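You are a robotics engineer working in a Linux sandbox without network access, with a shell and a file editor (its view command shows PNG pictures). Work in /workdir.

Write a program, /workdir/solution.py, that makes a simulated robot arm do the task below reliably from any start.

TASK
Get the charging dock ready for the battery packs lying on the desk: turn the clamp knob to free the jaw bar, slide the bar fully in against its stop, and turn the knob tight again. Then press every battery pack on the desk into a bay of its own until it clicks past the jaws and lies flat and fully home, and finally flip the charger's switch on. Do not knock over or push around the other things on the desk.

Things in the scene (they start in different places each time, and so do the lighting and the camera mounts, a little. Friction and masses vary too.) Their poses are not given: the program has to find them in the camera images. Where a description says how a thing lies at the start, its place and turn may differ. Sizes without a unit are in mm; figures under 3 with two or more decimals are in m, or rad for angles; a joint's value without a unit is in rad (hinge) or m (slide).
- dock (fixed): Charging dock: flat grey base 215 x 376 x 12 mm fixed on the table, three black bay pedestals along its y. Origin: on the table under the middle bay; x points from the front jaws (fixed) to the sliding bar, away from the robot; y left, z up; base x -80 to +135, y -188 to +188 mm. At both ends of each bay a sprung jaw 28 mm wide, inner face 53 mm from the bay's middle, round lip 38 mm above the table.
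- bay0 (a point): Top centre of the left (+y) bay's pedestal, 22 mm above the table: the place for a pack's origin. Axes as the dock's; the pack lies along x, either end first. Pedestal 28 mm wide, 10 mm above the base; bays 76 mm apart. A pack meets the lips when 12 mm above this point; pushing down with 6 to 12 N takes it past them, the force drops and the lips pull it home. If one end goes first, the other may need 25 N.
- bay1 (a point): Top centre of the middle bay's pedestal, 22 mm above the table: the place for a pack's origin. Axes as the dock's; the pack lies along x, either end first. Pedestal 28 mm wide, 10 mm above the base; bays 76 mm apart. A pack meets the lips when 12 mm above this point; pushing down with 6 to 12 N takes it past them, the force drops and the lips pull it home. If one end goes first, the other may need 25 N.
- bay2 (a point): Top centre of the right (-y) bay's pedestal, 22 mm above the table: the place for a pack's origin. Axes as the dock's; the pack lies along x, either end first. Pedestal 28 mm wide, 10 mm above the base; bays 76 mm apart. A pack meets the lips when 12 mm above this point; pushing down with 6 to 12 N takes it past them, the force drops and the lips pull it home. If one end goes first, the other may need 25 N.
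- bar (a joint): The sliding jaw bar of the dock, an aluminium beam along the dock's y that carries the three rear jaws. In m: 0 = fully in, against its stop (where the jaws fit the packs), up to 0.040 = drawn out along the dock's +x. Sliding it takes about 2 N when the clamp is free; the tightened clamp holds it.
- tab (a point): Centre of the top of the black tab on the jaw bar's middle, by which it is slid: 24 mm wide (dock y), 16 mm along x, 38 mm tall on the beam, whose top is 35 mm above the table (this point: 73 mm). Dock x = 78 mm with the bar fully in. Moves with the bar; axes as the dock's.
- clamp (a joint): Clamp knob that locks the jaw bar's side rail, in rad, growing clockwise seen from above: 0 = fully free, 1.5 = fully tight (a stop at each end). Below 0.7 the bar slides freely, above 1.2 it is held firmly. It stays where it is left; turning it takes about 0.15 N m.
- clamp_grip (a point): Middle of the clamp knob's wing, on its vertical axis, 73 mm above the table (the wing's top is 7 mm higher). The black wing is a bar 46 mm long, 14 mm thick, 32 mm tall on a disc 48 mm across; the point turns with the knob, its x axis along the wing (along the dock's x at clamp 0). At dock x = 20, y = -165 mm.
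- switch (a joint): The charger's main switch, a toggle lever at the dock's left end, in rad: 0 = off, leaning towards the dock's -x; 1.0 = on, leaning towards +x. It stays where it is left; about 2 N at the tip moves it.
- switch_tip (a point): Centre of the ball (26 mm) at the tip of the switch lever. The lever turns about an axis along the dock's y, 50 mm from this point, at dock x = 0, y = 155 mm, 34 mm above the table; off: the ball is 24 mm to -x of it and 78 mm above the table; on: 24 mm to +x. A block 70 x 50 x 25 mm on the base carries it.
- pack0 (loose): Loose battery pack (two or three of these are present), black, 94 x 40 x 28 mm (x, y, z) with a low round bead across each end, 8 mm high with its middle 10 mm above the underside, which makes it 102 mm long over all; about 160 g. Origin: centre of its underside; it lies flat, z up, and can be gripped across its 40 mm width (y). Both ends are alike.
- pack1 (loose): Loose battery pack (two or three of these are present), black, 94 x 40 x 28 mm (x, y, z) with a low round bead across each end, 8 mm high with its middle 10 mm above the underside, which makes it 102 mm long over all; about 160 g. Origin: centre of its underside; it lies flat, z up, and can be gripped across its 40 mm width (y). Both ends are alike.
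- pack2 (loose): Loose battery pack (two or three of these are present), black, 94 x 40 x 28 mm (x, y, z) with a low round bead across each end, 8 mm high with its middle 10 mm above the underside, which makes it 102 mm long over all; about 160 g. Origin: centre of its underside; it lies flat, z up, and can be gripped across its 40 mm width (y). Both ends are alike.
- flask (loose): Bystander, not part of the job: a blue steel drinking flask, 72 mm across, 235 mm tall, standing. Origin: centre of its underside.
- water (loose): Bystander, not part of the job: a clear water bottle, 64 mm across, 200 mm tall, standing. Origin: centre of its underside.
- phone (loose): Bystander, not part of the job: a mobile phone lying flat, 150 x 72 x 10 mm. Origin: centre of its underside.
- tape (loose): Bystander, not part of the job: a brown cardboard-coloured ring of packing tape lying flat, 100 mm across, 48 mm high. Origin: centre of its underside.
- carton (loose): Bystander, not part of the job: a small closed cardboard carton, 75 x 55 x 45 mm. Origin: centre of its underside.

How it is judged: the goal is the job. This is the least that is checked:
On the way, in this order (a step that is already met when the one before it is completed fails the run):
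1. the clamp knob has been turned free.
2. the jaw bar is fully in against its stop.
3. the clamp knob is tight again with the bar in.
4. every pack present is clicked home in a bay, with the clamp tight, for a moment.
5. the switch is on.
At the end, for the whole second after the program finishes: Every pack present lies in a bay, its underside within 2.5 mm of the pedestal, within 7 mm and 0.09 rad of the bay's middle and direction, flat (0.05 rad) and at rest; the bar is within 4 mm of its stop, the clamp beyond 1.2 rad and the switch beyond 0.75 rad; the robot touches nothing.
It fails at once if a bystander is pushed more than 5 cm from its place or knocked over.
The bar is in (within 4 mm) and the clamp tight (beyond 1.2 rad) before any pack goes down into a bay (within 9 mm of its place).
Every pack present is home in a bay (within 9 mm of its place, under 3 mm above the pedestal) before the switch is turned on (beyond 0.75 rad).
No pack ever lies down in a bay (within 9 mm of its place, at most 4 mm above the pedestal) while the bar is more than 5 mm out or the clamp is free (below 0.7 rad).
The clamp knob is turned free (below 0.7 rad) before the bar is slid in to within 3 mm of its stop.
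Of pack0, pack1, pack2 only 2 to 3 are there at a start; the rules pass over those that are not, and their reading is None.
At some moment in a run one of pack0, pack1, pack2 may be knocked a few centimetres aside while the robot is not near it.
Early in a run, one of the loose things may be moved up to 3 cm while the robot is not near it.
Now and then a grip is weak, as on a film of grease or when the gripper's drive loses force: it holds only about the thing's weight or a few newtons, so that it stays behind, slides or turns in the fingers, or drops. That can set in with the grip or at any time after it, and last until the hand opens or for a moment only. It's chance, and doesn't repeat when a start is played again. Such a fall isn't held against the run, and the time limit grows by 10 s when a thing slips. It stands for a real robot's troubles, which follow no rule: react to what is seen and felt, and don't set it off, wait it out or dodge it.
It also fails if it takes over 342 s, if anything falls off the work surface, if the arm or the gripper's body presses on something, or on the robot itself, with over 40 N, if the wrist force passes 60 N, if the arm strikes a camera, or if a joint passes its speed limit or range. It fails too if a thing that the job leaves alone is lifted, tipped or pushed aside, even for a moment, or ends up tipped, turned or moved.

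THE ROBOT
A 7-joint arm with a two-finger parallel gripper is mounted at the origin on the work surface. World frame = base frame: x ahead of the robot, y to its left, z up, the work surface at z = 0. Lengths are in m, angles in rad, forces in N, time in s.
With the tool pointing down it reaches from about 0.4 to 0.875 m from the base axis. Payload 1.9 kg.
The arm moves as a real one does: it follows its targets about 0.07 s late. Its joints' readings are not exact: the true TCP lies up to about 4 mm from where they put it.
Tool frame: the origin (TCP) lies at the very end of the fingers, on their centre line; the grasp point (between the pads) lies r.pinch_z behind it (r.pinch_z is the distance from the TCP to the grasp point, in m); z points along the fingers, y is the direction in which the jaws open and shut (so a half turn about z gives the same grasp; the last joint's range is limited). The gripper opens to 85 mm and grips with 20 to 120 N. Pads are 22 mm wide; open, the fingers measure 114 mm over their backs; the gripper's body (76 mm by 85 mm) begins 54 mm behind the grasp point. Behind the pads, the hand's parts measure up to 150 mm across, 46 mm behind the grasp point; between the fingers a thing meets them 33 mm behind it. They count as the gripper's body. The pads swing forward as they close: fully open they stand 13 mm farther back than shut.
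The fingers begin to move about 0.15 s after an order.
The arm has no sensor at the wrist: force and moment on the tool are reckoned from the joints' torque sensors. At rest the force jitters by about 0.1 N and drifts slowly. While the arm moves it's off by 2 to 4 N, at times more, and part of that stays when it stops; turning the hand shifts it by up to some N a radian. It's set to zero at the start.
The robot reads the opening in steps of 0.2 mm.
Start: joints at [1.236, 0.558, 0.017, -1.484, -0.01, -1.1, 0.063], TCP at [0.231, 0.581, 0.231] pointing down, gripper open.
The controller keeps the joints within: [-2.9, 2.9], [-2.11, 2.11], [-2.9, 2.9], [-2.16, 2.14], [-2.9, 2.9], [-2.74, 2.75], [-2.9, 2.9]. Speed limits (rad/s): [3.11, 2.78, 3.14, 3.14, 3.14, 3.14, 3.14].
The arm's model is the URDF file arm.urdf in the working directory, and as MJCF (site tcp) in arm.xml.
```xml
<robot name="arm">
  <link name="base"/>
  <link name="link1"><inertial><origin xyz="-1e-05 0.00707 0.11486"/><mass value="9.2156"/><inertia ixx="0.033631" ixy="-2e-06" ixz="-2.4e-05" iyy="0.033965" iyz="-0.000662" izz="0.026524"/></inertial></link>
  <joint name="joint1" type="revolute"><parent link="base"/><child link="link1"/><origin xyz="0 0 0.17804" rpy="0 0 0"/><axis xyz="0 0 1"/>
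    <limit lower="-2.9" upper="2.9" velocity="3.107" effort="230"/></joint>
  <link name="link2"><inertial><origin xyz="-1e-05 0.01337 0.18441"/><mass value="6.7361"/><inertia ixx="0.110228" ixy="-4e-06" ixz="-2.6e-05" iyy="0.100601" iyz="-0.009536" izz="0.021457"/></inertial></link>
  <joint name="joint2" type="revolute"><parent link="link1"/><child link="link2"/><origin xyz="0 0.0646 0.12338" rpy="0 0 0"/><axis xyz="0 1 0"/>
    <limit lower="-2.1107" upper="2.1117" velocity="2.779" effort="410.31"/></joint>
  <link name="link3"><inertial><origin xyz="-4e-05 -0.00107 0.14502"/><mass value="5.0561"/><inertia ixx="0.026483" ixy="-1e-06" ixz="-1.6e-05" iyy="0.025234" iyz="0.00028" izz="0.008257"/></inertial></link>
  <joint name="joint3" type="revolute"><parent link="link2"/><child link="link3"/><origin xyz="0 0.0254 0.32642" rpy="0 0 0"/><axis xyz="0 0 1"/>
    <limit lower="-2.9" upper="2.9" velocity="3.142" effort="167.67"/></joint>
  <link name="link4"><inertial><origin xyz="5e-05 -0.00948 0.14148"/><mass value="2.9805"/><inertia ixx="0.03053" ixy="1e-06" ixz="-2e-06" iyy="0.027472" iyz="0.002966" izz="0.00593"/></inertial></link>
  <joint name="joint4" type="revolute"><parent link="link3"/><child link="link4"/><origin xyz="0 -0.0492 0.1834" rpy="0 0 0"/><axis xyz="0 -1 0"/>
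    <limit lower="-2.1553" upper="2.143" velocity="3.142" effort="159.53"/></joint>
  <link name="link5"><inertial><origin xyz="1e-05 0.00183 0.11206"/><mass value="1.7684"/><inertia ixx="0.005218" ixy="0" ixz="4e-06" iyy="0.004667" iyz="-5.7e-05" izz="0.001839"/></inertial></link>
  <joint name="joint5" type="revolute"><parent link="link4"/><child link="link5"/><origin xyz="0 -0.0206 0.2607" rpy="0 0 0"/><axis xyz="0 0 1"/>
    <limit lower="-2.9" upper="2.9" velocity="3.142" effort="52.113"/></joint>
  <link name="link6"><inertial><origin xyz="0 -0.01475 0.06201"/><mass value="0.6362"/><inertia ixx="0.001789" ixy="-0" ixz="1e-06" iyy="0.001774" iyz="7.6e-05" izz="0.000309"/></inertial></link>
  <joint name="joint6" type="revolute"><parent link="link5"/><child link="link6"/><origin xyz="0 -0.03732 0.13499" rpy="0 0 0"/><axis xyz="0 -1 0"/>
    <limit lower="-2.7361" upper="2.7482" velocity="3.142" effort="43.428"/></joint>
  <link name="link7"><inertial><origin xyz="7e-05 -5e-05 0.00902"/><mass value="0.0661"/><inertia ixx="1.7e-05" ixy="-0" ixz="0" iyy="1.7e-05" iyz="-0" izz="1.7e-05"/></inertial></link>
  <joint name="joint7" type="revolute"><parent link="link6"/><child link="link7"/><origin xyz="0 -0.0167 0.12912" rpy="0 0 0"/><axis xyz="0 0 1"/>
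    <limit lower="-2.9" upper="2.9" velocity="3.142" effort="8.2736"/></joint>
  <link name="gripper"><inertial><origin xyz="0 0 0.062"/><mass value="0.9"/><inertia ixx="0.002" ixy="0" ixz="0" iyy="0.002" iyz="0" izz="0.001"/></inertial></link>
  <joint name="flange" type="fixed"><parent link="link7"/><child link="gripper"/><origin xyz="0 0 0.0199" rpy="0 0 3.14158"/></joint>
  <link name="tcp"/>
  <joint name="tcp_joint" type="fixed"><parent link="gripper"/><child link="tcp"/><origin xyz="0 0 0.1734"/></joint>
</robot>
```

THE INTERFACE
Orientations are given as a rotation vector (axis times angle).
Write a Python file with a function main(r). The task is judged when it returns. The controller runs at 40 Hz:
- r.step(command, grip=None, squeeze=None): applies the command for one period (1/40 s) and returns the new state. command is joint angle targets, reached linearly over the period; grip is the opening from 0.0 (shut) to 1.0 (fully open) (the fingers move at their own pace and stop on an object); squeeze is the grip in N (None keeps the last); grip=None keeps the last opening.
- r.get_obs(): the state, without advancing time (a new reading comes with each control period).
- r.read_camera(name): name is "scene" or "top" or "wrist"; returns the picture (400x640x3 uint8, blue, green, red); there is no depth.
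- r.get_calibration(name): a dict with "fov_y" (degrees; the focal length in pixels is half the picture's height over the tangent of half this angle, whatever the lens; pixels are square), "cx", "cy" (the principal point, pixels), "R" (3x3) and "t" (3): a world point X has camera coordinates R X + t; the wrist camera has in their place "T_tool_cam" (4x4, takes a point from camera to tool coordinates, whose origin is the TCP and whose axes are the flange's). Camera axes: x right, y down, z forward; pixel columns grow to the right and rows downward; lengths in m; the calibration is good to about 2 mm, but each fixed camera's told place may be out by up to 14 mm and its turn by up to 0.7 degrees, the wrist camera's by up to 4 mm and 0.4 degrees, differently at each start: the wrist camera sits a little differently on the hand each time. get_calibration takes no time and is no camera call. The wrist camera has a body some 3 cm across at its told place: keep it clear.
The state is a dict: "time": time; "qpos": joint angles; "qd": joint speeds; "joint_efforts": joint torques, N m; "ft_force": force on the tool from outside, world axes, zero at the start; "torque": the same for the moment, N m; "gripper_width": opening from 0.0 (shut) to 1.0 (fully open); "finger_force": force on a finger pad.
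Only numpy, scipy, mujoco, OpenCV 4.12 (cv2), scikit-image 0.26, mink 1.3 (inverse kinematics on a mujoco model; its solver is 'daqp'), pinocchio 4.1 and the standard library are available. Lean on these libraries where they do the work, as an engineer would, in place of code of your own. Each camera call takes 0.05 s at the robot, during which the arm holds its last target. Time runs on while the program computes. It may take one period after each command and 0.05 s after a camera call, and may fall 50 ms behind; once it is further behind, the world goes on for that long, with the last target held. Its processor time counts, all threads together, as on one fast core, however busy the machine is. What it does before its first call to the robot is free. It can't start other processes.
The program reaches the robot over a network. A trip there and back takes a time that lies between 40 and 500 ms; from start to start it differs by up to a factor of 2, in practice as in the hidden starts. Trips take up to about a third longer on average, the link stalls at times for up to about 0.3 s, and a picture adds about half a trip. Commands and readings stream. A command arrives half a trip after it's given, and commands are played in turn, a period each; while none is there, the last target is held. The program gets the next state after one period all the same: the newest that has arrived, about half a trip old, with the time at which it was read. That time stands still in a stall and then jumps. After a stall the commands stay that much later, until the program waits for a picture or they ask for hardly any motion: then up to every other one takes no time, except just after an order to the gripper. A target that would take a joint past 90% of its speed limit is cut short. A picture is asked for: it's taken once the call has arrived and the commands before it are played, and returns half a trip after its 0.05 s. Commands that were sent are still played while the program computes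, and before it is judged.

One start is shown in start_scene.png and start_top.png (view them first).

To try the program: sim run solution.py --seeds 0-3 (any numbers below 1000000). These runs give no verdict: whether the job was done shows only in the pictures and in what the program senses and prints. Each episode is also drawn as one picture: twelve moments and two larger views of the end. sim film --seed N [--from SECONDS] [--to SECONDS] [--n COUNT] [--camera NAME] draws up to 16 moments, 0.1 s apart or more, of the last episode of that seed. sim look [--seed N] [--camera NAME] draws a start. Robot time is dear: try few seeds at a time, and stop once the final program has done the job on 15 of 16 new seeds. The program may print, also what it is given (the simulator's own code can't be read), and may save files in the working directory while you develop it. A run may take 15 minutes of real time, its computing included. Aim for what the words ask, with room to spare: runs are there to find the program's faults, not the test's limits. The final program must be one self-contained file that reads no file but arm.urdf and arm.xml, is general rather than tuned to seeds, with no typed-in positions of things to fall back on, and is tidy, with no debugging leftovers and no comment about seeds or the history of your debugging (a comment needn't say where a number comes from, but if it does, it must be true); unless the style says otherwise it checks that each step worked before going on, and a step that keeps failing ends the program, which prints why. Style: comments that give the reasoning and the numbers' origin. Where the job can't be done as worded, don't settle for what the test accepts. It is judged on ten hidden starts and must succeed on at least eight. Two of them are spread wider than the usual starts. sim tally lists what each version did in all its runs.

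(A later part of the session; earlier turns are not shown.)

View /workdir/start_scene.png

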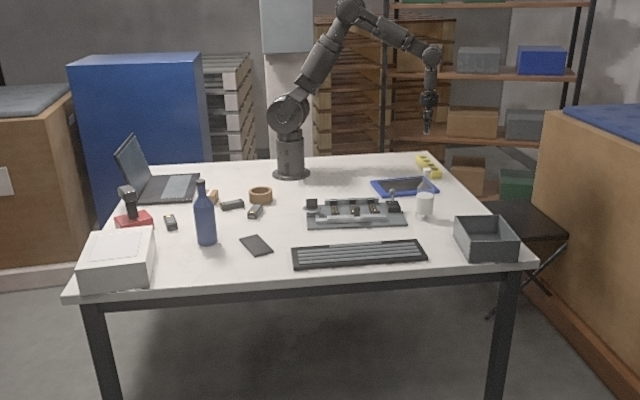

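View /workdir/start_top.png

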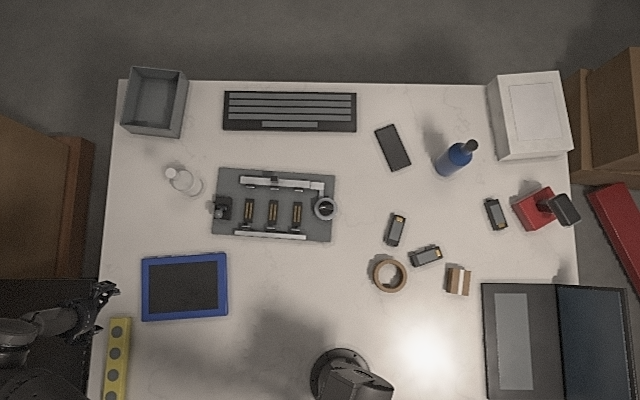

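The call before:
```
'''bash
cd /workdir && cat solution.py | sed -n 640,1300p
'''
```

```text
def routes(desk, start, end, held):
    """Level paths, as rows of hand_coords, that carry a pack from above one tool pose to above
    another, best first: clear of everything, then low and over bare table, so that a pack
    that slips hits nothing and lands the right way up."""
    a, b = hand_coords(start), hand_coords(end)
    load, points = apply(held.pose, PACK_HULL), held.points()
    hang = max(T[2, 3] - held.lowest(T) for T in (start, end))
    s = np.linspace(0, 1, 31)[:, None]
    options = []
    for height in (0.062, 0.100, 0.255):    # 12 to 20 mm over the seated packs, knob, flask
        # The curves bow by (dx, dy) / 2, and the hand turns early, evenly or late.
        for dx, dy, turn in itertools.product((-0.24, -0.16, -0.08, 0, 0.1), (-0.1, 0, 0.1),
                                              (1 - (1 - s) ** 2, s, s ** 3)):
            path = a + turn * (b - a)
            path[:, :2] = a[:2] + s * (b - a)[:2] + 2 * s * (1 - s) * (dx, dy)
            path[:, 2] = max(height + hang, a[2] + 0.02)
            tools = pose(*path.T) @ DOWN
            room = desk.clearance(apply(tools, points)).min(1)
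            below = desk.clearance(apply(tools, load) * (1, 1, 0)).min(1)
            steps = norm(np.diff(path[:, :2], axis=0), axis=1)
            crowding = np.sum(np.clip(1 - room / 0.02, 0, None) ** 3)
            options.append((steps @ (1 + 2 * (below[1:] < 0.01)) + 10 * height + crowding, path))
        options.sort(key=lambda option: option[0])
        if options[0][0] < 10 * height + 1:
            break
    return [path for _, path in options]


# ---------------------------------------------------------------- the arm

class Arm:
    """Cartesian moves that stop on a bump, the gripper, and the cameras."""

    def __init__(self, r):
        self.r = r
        model = mujoco.MjModel.from_xml_path("arm.xml")
        self.joints = mink.Configuration(model)
        self.reach = mink.FrameTask("tcp", "site", 1.0, 0.3)
        # The spare joint stays near zero (elbow up) unless a limit calls for it.
        self.elbow_up = mink.PostureTask(model, [0, 0, 0.003, 0, 0, 0, 0])
        self.elbow_up.set_target(np.zeros(7))
        self.limits = [mink.ConfigurationLimit(model, min_distance_from_limits=0.04)]
        self.state = r.get_obs()
        self.squeezing = LIGHT_GRIP
        self.stale = 0              # periods since the last new reading
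        self.q = np.array(self.state["qpos"])
        self.lens = r.get_calibration("wrist")
        self.mount = np.array(self.lens["T_tool_cam"])

    def fk(self, q):
        self.joints.update(np.asarray(q))
        return self.joints.get_transform_frame_to_world("tcp", "site").as_matrix()

    @property
    def target(self):
        return self.fk(self.q)

    @property
    def tool(self):
        return self.fk(self.state["qpos"])

    @property
    def opening(self):
        return self.state["gripper_width"] * FULL_OPEN

    def solve(self, T, q):
        self.joints.update(q)
        self.reach.set_target(mink.SE3.from_matrix(T))
        for _ in range(12):
            step = mink.solve_ik(self.joints, [self.reach, self.elbow_up], 1.0, "daqp",
                                 damping=1e-9, limits=self.limits)
            self.joints.integrate_inplace(step, 1.0)
            error = norm(self.reach.compute_error(self.joints) * (1, 1, 1, 0.1, 0.1, 0.1))
            if error < 2e-5:
                break
        if error > 5e-4 or abs(self.joints.q[2]) > 1.0:
            raise Setback("a pose is out of reach")
        return self.joints.q

    def plan(self, path):
        """Joint angles and TCP positions along rows of hand_coords, every 10 mm or 0.1 rad."""
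        knots = [hand_coords(self.target)]
        for row in path:
            n = int(norm((row - knots[-1]) * (100, 100, 100, 10, 10, 10))) + 1
            knots += list(np.linspace(knots[-1], row, n + 1)[1:])
        qs = [self.q]
        for knot in knots[1:]:
            qs.append(self.solve(pose(*knot) @ DOWN, qs[-1]))
        return np.array(qs), np.array(knots)[:, :3]

    def can_reach(self, poses):
        """Can the arm pass through these poses, with something to spare at the elbow?"""
        try:
            qs, _ = self.plan([hand_coords(T) for T in poses])
        except Setback:
            return False
        return np.abs(qs[:, 2]).max() < 0.6

    def step(self, **gripper):
        """One control period; returns the force."""
        before, self.state = self.state["time"], self.r.step(self.q, **gripper)
        self.stale = self.stale + 1 if self.state["time"] == before else 0
        return np.array(self.state["ft_force"])

    def hold(self, seconds):
        """Stay put; returns the mean force."""
        return np.mean([self.step() for _ in range(round(seconds / DT))], 0)

    def settle(self, within=0.0015):
        """Wait until the readings show the arm at its target and still. Friction holds it a
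        millimetre or so short for up to a second."""
        recent = []
        for _ in range(round(1.5 / DT)):
            self.step()
            recent.append(self.tool[:3, 3])
            if (len(recent) > 4 and norm(recent[-1] - recent[-5]) < 0.0002
                    and np.abs(self.q - self.state["qpos"]).max() < 0.004
                    and norm(recent[-1] - self.target[:3, 3]) < within):
                return

    def follow(self, path, speed, stop, even=False):
        """Move along the path at this mean speed. If stop(force) says so, halt where the arm
        was when it felt that, and return True. The force reading drifts and shifts with the
        pose, so it is counted from its value at the start."""
        qs, points = self.plan(path)
        lengths = norm(np.diff(points, axis=0), axis=1)
        # A mean of 1 rad/s peaks at 1.9, two thirds of the lowest joint speed limit.
        times = np.r_[0, np.cumsum(np.maximum(lengths / speed, np.abs(np.diff(qs, axis=0)).max(1)))]
        duration = max(times[-1], 0.3, np.sqrt(5.8 * lengths.sum() / 1.2))      # 1.2 m/s^2 at most
        s = np.linspace(0, 1, int(duration / DT) + 2)[1:]
        rest = self.hold(0.075)
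        for t in (s if even else s ** 3 * (10 - 15 * s + 6 * s * s)) * times[-1]:
            self.q = np.array([np.interp(t, times, joint) for joint in qs.T])
            force = self.step()
            while even and 2 < self.stale < 40:     # do not creep on blind while the link stalls
                force = self.step()
            if stop(force - rest):
                back = np.array(self.state["qpos"])
                for self.q in np.linspace(self.q, back, int(np.abs(back - self.q).max() / DT) + 3):
                    self.step()
                return True
        return False

    def move(self, T, speed=0.25, limit=20):
        """A straight move. 20 N is well above the force reading's error on the move."""
        if self.follow([hand_coords(T)], speed, lambda force: norm(force) > limit):
            raise Setback("the hand bumped into something")

    def rise(self, z, speed=0.25):
        if self.target[2, 3] < z - 0.001:
            self.move(at_height(self.target, z), speed, limit=45)

    def travel(self, T, z):
        """Up to at least z, across, and down to T."""
        self.rise(z)
        self.move(at_height(T, max(z, T[2, 3])))
        if T[2, 3] < z - 0.001:
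            self.move(T)

    def press(self, T, speed, limit):
        """Creep towards T; True if something pushed back with `limit` on the way. Against a
        hard stop the force grows by 20 N a millimetre (measured) and is felt about 0.25 s
        late, so each mm/s of speed adds some 5 N to the limit."""
        self.settle()
        way = T[:3, 3] - self.target[:3, 3]
        return self.follow([hand_coords(T)], speed, even=True,
                           stop=lambda force: -force @ way > limit * norm(way) or norm(force) > 35)

    def edge_to(self, T, limit):
        """A move at close quarters. Joint friction bows a quick move by up to 6 mm (measured),
        a slow one by about 1 mm."""
        if self.follow([hand_coords(T)], 0.014, lambda force: norm(force) > limit, even=True):
            raise Setback("the hand bumped into something")

    def twist(self, angle, rest):
        """Turn about the vertical while giving way to forces, so that the arm does not fight
        the knob's bearing. It gives only 0.07 mm/s per N, to stay stable despite the delay."""
        start, shift = self.target, np.zeros(3)
        for s in np.linspace(0, np.pi, round(2.5 / DT)):
            turned = pose(*shift) @ start @ pose(yaw=-angle * (1 - np.cos(s)) / 2)
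            self.q = self.solve(turned, self.q)
            force = self.step() - rest
            shift += 7e-5 * DT * (force - np.clip(force, -6, 6))    # turning shifts the reading
            if norm(force) > 38:
                raise Setback("the hand jams as it turns")
        self.hold(0.25)

    def open(self, opening, wait=True):
        self.step(grip=opening / FULL_OPEN, squeeze=LIGHT_GRIP)
        for _ in range(round(1.5 / DT) if wait else 0):
            self.step()
            if abs(self.opening - opening) < 0.0015:
                break

    def grip(self, width):
        """Close on a thing of this width with the least force: the pads swing forward as they
        close, and a hard grip would press the thing into its support with some 50 N.
        Returns the force reading from before the touch."""
        rest = self.hold(0.075)
        self.squeeze(LIGHT_GRIP)
        before, since = self.opening, self.state["time"] + 0.45     # link and fingers' delay
        for _ in range(round(2.5 / DT)):
            self.step()
            if abs(self.opening - before) > 0.0005:
                before, since = self.opening, self.state["time"]
            elif self.state["time"] > since + 0.2:
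                break
        if abs(self.opening - width) > 0.004:
            raise Setback(f"the grip missed: the fingers are {self.opening * 1000:.0f} mm apart")
        return rest

    def squeeze(self, force):
        self.squeezing = force
        self.step(grip=0.0, squeeze=force)

    def look(self):
        """A wrist picture, taken at rest so that the joint readings tell where from."""
        self.settle()
        image = self.r.read_camera("wrist")
        self.state = self.r.get_obs()
        view = View(image, self.lens, self.tool @ self.mount)
        view.hide_hand(self.tool, self.opening)
        return view

    def look_from_top(self):
        lens = self.r.get_calibration("top")
        T = np.eye(4)
        T[:3, :3], T[:3, 3] = lens["R"], lens["t"]
        return View(self.r.read_camera("top"), lens, inv(T))


class Held:
    """A pack in the fingers; `pose` is its pose in the tool frame."""

    def __init__(self, arm, pack, on_table):
        self.arm = arm
        view = arm.look()
        if not on_table:            # the pads have centred and squared it
            x, _, z, yaw, pitch, _ = coords(DOWN @ inv(arm.tool) @ pack)
            squared = pose(x, 0, z, np.pi * round(yaw / np.pi), pitch)
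            pack = self.refit(view, arm.tool @ DOWN @ squared)
        pack = fit([view], pack, PACK_EDGES, ON_TABLE)
        self.pose = inv(arm.tool) @ pack
        # One view alone misjudges depth by a millimetre or two, but the same way every time.
        self.bias = inv(fit([view], pack, PACK_EDGES, IN_HAND)) @ pack

    def is_there(self):
        return self.arm.opening > PACK_WIDTH - 0.005

    def is_weak(self):
        """A sound grip reads about the force asked for, a weak one 15 to 55 % of it (measured)."""
        return self.arm.state["finger_force"] < 0.7 * self.arm.squeezing

    def points(self):
        """The outside of pack and hand together, in the tool frame."""
        return np.r_[apply(self.pose, PACK_HULL), hand_points(PACK_WIDTH, self.arm.mount)]

    def lowest(self, tool):
        return apply(tool @ self.pose, PACK_HULL)[:, 2].min()

    def refit(self, view, guess):
        T = fit([view], guess, PACK_EDGES, IN_HAND)
        if support(view, T, PACK_MARKS)[0] > 0.8:
            return T
        pads = self.arm.tool @ pose(z=-0.01)
        x, z, pitch = grid(np.arange(-0.015, 0.016, 0.003), np.arange(-0.004, 0.017, 0.004),
                           np.arange(-1, 1.01, 0.1))
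        tries = pads @ pose(x, 0, z, 0, pitch) @ inv(pads) @ guess
        best = np.argsort(-support(view, tries, PACK_EDGES, 3))[:3]
        return max([T] + [fit([view], tries[i], PACK_EDGES, IN_HAND) for i in best],
                   key=lambda T: support(view, T, PACK_EDGES)[0])

    def remeasure(self):
        """Look at the pack again; returns how far any part of it has slid."""
        view, tool = self.arm.look(), self.arm.tool
        if not self.is_there():
            return 0.0
        seen = self.refit(view, tool @ self.pose @ inv(self.bias)) @ self.bias
        x, _, z, _, pitch, _ = coords(inv(tool @ self.pose) @ seen)
        before, now = self.pose, self.pose @ pose(x, 0, z, 0, pitch)
        # Changing light alone shifts the fit, mostly in ways that hardly show in the picture:
        # believe only a shift of 3 pixels, which is about 1 mm along the pack.
        uv, _, shown = draw(view, tool @ np.array([before, now]), PACK_MARKS)
        if (norm(uv[1] - uv[0], axis=1) * shown[0]).max() > 3:
            self.pose = now
        return norm(apply(self.pose, PACK_HULL) - apply(before, PACK_HULL), axis=1).max()


# ---------------------------------------------------------------- the job

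def is_on_table(pack):
    return pack[2, 3] == 0          # as set by flat_on_table()


def is_home(pack, bay):
    """Two views 10 cm apart give a pack's height to about 1.5 mm and its slope to 0.05 rad
    (measured). With one end not clicked it is some 5 mm high and slopes by 0.14 rad."""
    x, y, z, turn, pitch, _ = coords(inv(bay) @ pack)
    return np.hypot(x, y) < 0.005 and z < 0.003 and abs(np.sin(turn)) < 0.06 and abs(pitch) < 0.085


def hover_over(pack, grasp):
    """The tool pose for the last look: all of the pack in view, the neighbours below the tips."""
    return pose(z=0.04) @ pack @ pose(z=0.035) @ grasp


def end_first(bay, grasp):
    """A pack's place in the bay, whichever way round leaves the camera on the far side."""
    return bay @ pose(yaw=0 if grasp[0, 0] > 0 else np.pi)


class Job:
    def __init__(self, r):
        self.arm = Arm(r)
        self.desk = Desk()
        self.dock = None
        self.seated = {}            # bay number: pose of the pack in it
        self.loose = []             # poses of the packs on the table, as last seen
        self.astray = None          # last known pose of a pack taken hold of but not seated

    def say(self, text):
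        print(f"{self.arm.state['time']:6.1f} s  {text}")

    def attempt(self, what, action, tries=4):
        for _ in range(tries):
            try:
                return action()
            except Setback as setback:
                self.say(f"{what}: {setback}")
< truncated lines 330-362 >
...:3, 3]) @ top.T       # the dock shows its error
        self.desk.observe(top)
        self.loose = find_packs(top, 0.6)

        self.attempt("freeing the clamp", lambda: self.turn_knob(0.1))
        self.attempt("sliding the bar in", self.slide_bar)
        self.attempt("tightening the clamp", lambda: self.turn_knob(KNOB_TIGHT))
        for _ in range(7):          # three packs, and a few false alarms
            if not self.attempt("looking for packs", self.packs_remain):
                break
            self.attempt("seating a pack", self.seat_a_pack, tries=6)
        else:
            raise Failure("packs keep turning up that cannot be seated")
        if len(self.seated) < 2:
            raise Failure("fewer than two packs were found")
        self.attempt("switching on", self.switch_on)
        self.arm.rise(SAFE_Z)
        self.say("done")

    def measure_dock(self):
        arm = self.arm
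        arm.open(FULL_OPEN)
        views = [self.view_dock(0.01, 0, SAFE_Z)]
        yaws = coords(self.dock)[3] + np.arange(-0.1, 0.11, 0.02)
        self.dock = search(views[0], DOCK_LOOK, BAY_Z, self.dock[:2, 3], 0.06, yaws, 0.002)
        # Views far apart fix the dock's direction, views turned both ways the camera's mount.
        # All keep the hand inside the dock's outline, away from whatever stands beside it.
        views += [self.view_dock(*place) for place in (
            (0, -0.03, 0.15, 1.5), (0, 0.08, 0.14, 0), (0, -0.12, 0.14, 0), (0, 0.03, 0.15, -1.5))]
        tools = [view.T @ inv(arm.mount) for view in views]
        dock, mount, error = calibrate(views, tools, arm.mount, self.dock)
        if error > 1.5:
            raise Setback(f"the views disagree by {error:.1f} pixels")
        self.dock, arm.mount = dock, mount
        self.say(f"dock at {dock[:2, 3].round(3)}, turned {coords(dock)[3]:.2f} rad")

    def turn_knob(self, goal):
        arm = self.arm
        arm.open(0.060, wait=False)
        angle, axis = read_knob(self.view_dock(*KNOB_XY, DOCK_Z, goal - KNOB_TIGHT), self.dock)
        if abs(angle - goal) > 0.08:
            # The pads take the wing's upper 22 mm, 10 mm clear of its disc.
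            grip = axis @ pose(z=KNOB_TOP - 0.022, yaw=-angle) @ DOWN
            arm.open(0.036, wait=False)
            arm.move(at_height(grip, KNOB_TOP + 0.015))
            arm.move(grip, 0.05, limit=12)
            arm.settle(0.0006)
            rest = arm.grip(0.014)  # ample for 0.15 N m, and the fingers yield at the stop
            arm.twist(angle - goal, rest)
            arm.open(0.060)
            arm.rise(DOCK_Z)
            angle, _ = read_knob(arm.look(), self.dock)
        if abs(angle - goal) > 0.12:
            raise Setback(f"the knob stands at {angle:.2f} rad")
        self.say(f"clamp at {angle:.2f} rad")

    def bar_position(self):
        # From here the camera is right above the beam, and sees none of its sides.
        return read_bar(self.view_dock(0.015, -0.025, DOCK_Z), self.dock)

    def slide_bar(self):
        """Push the tab from behind with shut fingers. Gripping it would tie the arm to the
        bar's rails, and the arm's small wanderings then cost up to 38 N (measured)."""
        arm = self.arm

        def behind_tab(slide, z=TAB_TOP - 0.018):   # half the tab and half a pad make 19 mm
            return self.dock @ pose(TAB_X + 0.019 + slide, 0, z) @ DOWN
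        out = self.bar_position()
        if out > 0.001:
            arm.open(0.0, wait=False)
            arm.move(behind_tab(out + 0.008, DOCK_Z))
            arm.move(behind_tab(out + 0.008), 0.06, limit=12)
            if not arm.press(behind_tab(0.003), 0.010, 12):
                arm.press(behind_tab(-0.006), 0.004, 10)        # until the stop is felt
            arm.move(behind_tab(out + 0.008))
            arm.rise(DOCK_Z)
            arm.open(0.060, wait=False)
            out = self.bar_position()
        if out > 0.0015:
            raise Setback(f"the bar is {out * 1000:.1f} mm out")
        self.say(f"bar at {out * 1000:.1f} mm")

    def view_desk(self, xy, z=SAFE_Z):
        """Look down on a place, bring the map and the list of loose packs up to date, and
        return the picture and the packs in it."""
        arm = self.arm
        arm.rise(SAFE_Z)
        arm.open(FULL_OPEN, wait=False)
        radius = np.clip(norm(xy), 0.42, 0.78)      # what the arm reaches with ease up here
        arm.move(pose(yaw=np.arctan2(xy[1], xy[0])) @ pose(radius, 0, z) @ DOWN)
        view = arm.look()
        self.desk.observe(view)
        found = [T for T in find_packs(view, 0.65) if not self.is_over_dock(T)]
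        # A pack found within 9 cm of where one was is that one, knocked aside or better seen.
        gaps = np.reshape([[apart(a, b) for b in found] for a in self.loose],
                          (len(self.loose), len(found)))
        pairs = zip(*linear_sum_assignment(np.minimum(gaps, 0.09)))
        renewed = [i for i, j in pairs if gaps[i, j] < 0.09]
        self.loose = found + [T for i, T in enumerate(self.loose) if i not in renewed]
        return view, found

    def packs_remain(self):
        """Is there a pack left to seat? Before saying no, look all round if a bay is empty,
        and see that the seated packs are still in place."""
        for bearing in (-0.4, -0.95, 0.15, 0.75):
            if len(self.seated) < 3 and not self.loose:
                self.view_desk(REACH * np.array([np.cos(bearing), np.sin(bearing)]), 0.36)
        if len(self.seated) < 3 and self.loose:
            return True
        view = self.view_dock(-0.02, -0.025, 0.16)
        for number, pack in self.seated.items():
            now = fit([view], pack, PACK_MARKS, LEVEL)
            if pack_score([view], now, MARKS_ONLY) < 0.5 or apart(now, pack) > 0.003:
                self.astray = self.seated.pop(number)
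                return True
        return False

    def next_pack(self):
        """Take a fresh look at the pack to do next and take it off the list; None if there is
        none after all. One that went astray comes first, as it may be lying on the dock."""
        strayed, before = self.astray is not None, self.loose
        guess = self.astray if strayed else max(self.loose, key=self.ease)
        known = [T for T in before if T is not guess] + list(self.seated.values())
        view, found = self.view_desk(guess[:2, 3])
        found = [T for T in found if all(apart(T, other) > 0.03 for other in known)]
        pack = min(found, key=lambda T: apart(T, guess), default=None)
        if strayed or pack is None or apart(pack, guess) > 0.09:
            known += [T for T in self.loose if not any(T is F for F in found + [guess])]
            fallen = find_fallen_pack([view] + self.side_views(guess), guess, known)
            if fallen is not None or len(self.loose) == len(before):
                pack = fallen       # otherwise it is the one newly seen, farther off
        if pack is None and strayed:
            # Going on without it would risk setting the next pack down on top of it.
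            raise Setback("the pack is not to be found label up")
        self.loose = [T for T in self.loose
                      if T is not guess and (pack is None or apart(T, pack) > 0.03)]
        return pack

    def side_views(self, place):
        """Two views from either side of a place, for depth. Over the dock they can be closer."""
        if self.is_over_dock(place):
            x, y = (inv(self.dock) @ place)[:2, 3]
            sides = np.clip((y + 0.06, y - 0.11), -0.16, 0.10)
            return [self.view_dock(x, side, 0.19) for side in sides]
        centre, views = self.arm.target, []
        for side in (0.09, -0.09):
            self.arm.move(centre @ pose(y=side))
            views.append(self.arm.look())
        return views

    def lay_out(self, pack):
        others = [T for T in self.loose if T is not pack] + list(self.seated.values())
        self.desk.lay_out(self.dock, others, pack)

    def ease(self, pack):
        """Packs with room to grip go first, which makes room for the rest; then the nearest."""
        self.lay_out(pack)
        return grasps(self.desk, pack, self.arm.mount)[0][0] > 0.004, -apart(pack, self.dock)

    def seat_a_pack(self):
        pack = self.next_pack()
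        if pack is None:
            self.say("no pack where one was expected")
            return
        self.astray = pack
        # The far bays are filled first, so that no pack is carried over a seated one.
        free = sorted(set(range(3)) - set(self.seated), key=lambda n: apart(self.bay(n), pack))
        number = free[0] if self.is_over_dock(pack) else free[:len(self.loose) + 1][-1]
        bay = self.bay(number)
        if not is_home(pack, bay):
            held = self.pick(pack, *self.choose_grasp(pack, bay))
            bay = end_first(bay, held.pose)
            self.carry(held, bay)
            self.insert(held, bay)
            pack = self.pack_in(bay)
            if not is_home(pack, bay):
                raise Setback("it is not home")
        self.seated[number], self.astray = pack, None
        self.say(f"pack home in bay {number}")

    def choose_grasp(self, pack, bay):
        """The best grasp (tool pose in the pack's frame, opening) with which the arm reaches
        both the pack and the bay. If there is no room for the fingers, make some."""
        arm = self.arm
        self.lay_out(pack)
        for room, tool, opening in grasps(self.desk, pack, arm.mount)[:120]:
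            grasp = inv(pack) @ tool
            hover, placed = hover_over(pack, grasp), end_first(bay, grasp) @ grasp
            if arm.can_reach([at_height(hover, SAFE_Z), hover, tool, placed]):
                break
        else:
            raise Setback("it is out of reach")
        self.say(f"pack at {pack[:3, 3].round(3)}, {room * 1000:.0f} mm of room for the hand")
        if room < 0.002 and is_on_table(pack):
            for better, start, end in shoves(self.desk, pack, arm.mount):
                if better > room + 0.001 and arm.can_reach([at_height(start, SAFE_Z), start, end]):
                    self.astray = pose(*(end - start)[:3, 3]) @ pack
                    self.shove(start, end)
                    raise Setback("there was no room to grip it, so it was pushed clear")
        return grasp, opening

    def shove(self, start, end):
        arm = self.arm
        arm.open(0.0)
        arm.travel(pose(z=0.045) @ start, SAFE_Z)
        arm.settle()
        arm.edge_to(start, 8)
        arm.move(end, 0.025, limit=10)
        arm.move(pose(*0.004 * (start - end)[:3, 3] / apart(start, end)) @ end)

    def pick(self, pack, grasp, opening):
        """Grip the pack, after a last look from just above it."""
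        arm = self.arm
        on_table = is_on_table(pack)
        arm.open(opening, wait=False)
        arm.travel(hover_over(pack, grasp), SAFE_Z)
        view = arm.look()
        pack = fit([view], pack, PACK_EDGES, ON_TABLE if on_table else LEVEL)
        if max(support(view, pack, edges)[0] for edges in (PACK_MARKS, PACK_EDGES)) < 0.55:
            raise Setback("it is not where it was")
        arm.move(pack @ pose(z=0.042) @ grasp)
        arm.settle()
        arm.edge_to(pack @ grasp, 8)
        arm.settle(0.0008)
        arm.grip(PACK_WIDTH)
        return Held(arm, pack, on_table)

    def carry(self, held, bay):
        arm = self.arm
        start, floor = arm.target, held.lowest(arm.target)
        for path in routes(self.desk, start, bay @ inv(held.pose), held):
            if arm.can_reach(pose(*path[::3].T) @ DOWN):
                break
        else:
            raise Setback("there is no way to the bay within reach")
        arm.edge_to(pose(z=0.005) @ start, 35)
        if held.is_weak():
            arm.edge_to(pose(z=0.001) @ start, 8)
            raise Setback("the grip is weak, so it was let go")
        arm.squeeze(FIRM_GRIP)      # now that it is off the table
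        if self.desk.clearance(apply(start, held.points())).min() < 0.012:
            arm.edge_to(at_height(start, min(start[2, 3] + 0.045, path[0, 2])), 25)
        arm.rise(path[0, 2], 0.08)
        slid = held.remeasure()
        if not held.is_there():
            raise Setback("it slipped out as it was lifted")
        if slid > 0.006 or held.is_weak():
            back = pose(z=max(0, floor - held.lowest(start)) + 0.002) @ start
            arm.edge_to(back, 8)
            raise Setback("it is not held firmly, so it was put back")

        def bumped(force):
            if held.is_there():
                self.astray = arm.tool @ held.pose
            return norm(force) > 20
        if arm.follow(path, 0.15, bumped):
            raise Setback("the hand bumped into something")
        arm.settle()
        if not held.is_there():
            raise Setback("it dropped on the way")

    def insert(self, held, bay):
        arm = self.arm
        self.astray = bay

        def tool(rise):
            """The tool pose that has the pack's lowest point this far above the pedestal. The
            hand makes up for a pack that has turned, as far as it can without nearing the tab."""
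            lean = coords(inv(held.pose) @ DOWN)[4] * np.sign(held.pose[0, 0])
            T = bay @ pose(pitch=np.clip(lean, -0.45, 0.45) - lean) @ inv(held.pose)
            return pose(z=BAY_Z + rise - held.lowest(T)) @ T

        # If it has slid, or came in high, bring it close and look once more.
        if held.remeasure() > 0.004 or held.lowest(arm.target) > 0.08:
            arm.move(tool(LIP_RISE + 0.025), 0.08)
            held.remeasure()
        arm.edge_to(tool(LIP_RISE + 0.009), 10)     # the underside 2 mm above the lips' tops
        if not held.is_there():
            raise Setback("it dropped over the bay")
        # Through the lips (given 12 N, read as up to 15), then more slowly on to the hard
        # pedestal. More force means that it is caught, which the check by eye will show.
        if not arm.press(tool(0.003), 0.004, 19):
            arm.press(tool(-0.005), 0.0025, 6)
        arm.open(0.050)             # no wider: the knob and the switch stand beside the end bays
        arm.edge_to(pose(z=0.018) @ arm.target, 25)
        arm.rise(DOCK_Z)

    def pack_in(self, bay):
        """The pose of the pack just put into this bay. The fit starts from each way it can be
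        lying: home, on the lips, or with either end up."""
        self.arm.open(FULL_OPEN, wait=False)
        middle = (inv(self.dock) @ bay)[1, 3] + self.arm.mount[1, 3]
        views = [self.view_dock(-0.02, middle + side, DOCK_Z) for side in (0.05, -0.05)]
        ways = bay @ pose(z=np.array([0, 1, 0.5, 0.5]) * LIP_RISE, pitch=[0, 0, 0.14, -0.14])
        pack = max((fit(views, T, PACK_MARKS, ANYHOW * (1, 1, 1, 1, 1, 0.2)) for T in ways),
                   key=lambda T: pack_score(views, T, MARKS_ONLY))
        if pack_score(views, pack, MARKS_ONLY) < 0.55:
            raise Setback("it is not to be seen in the bay")
        return pack
```

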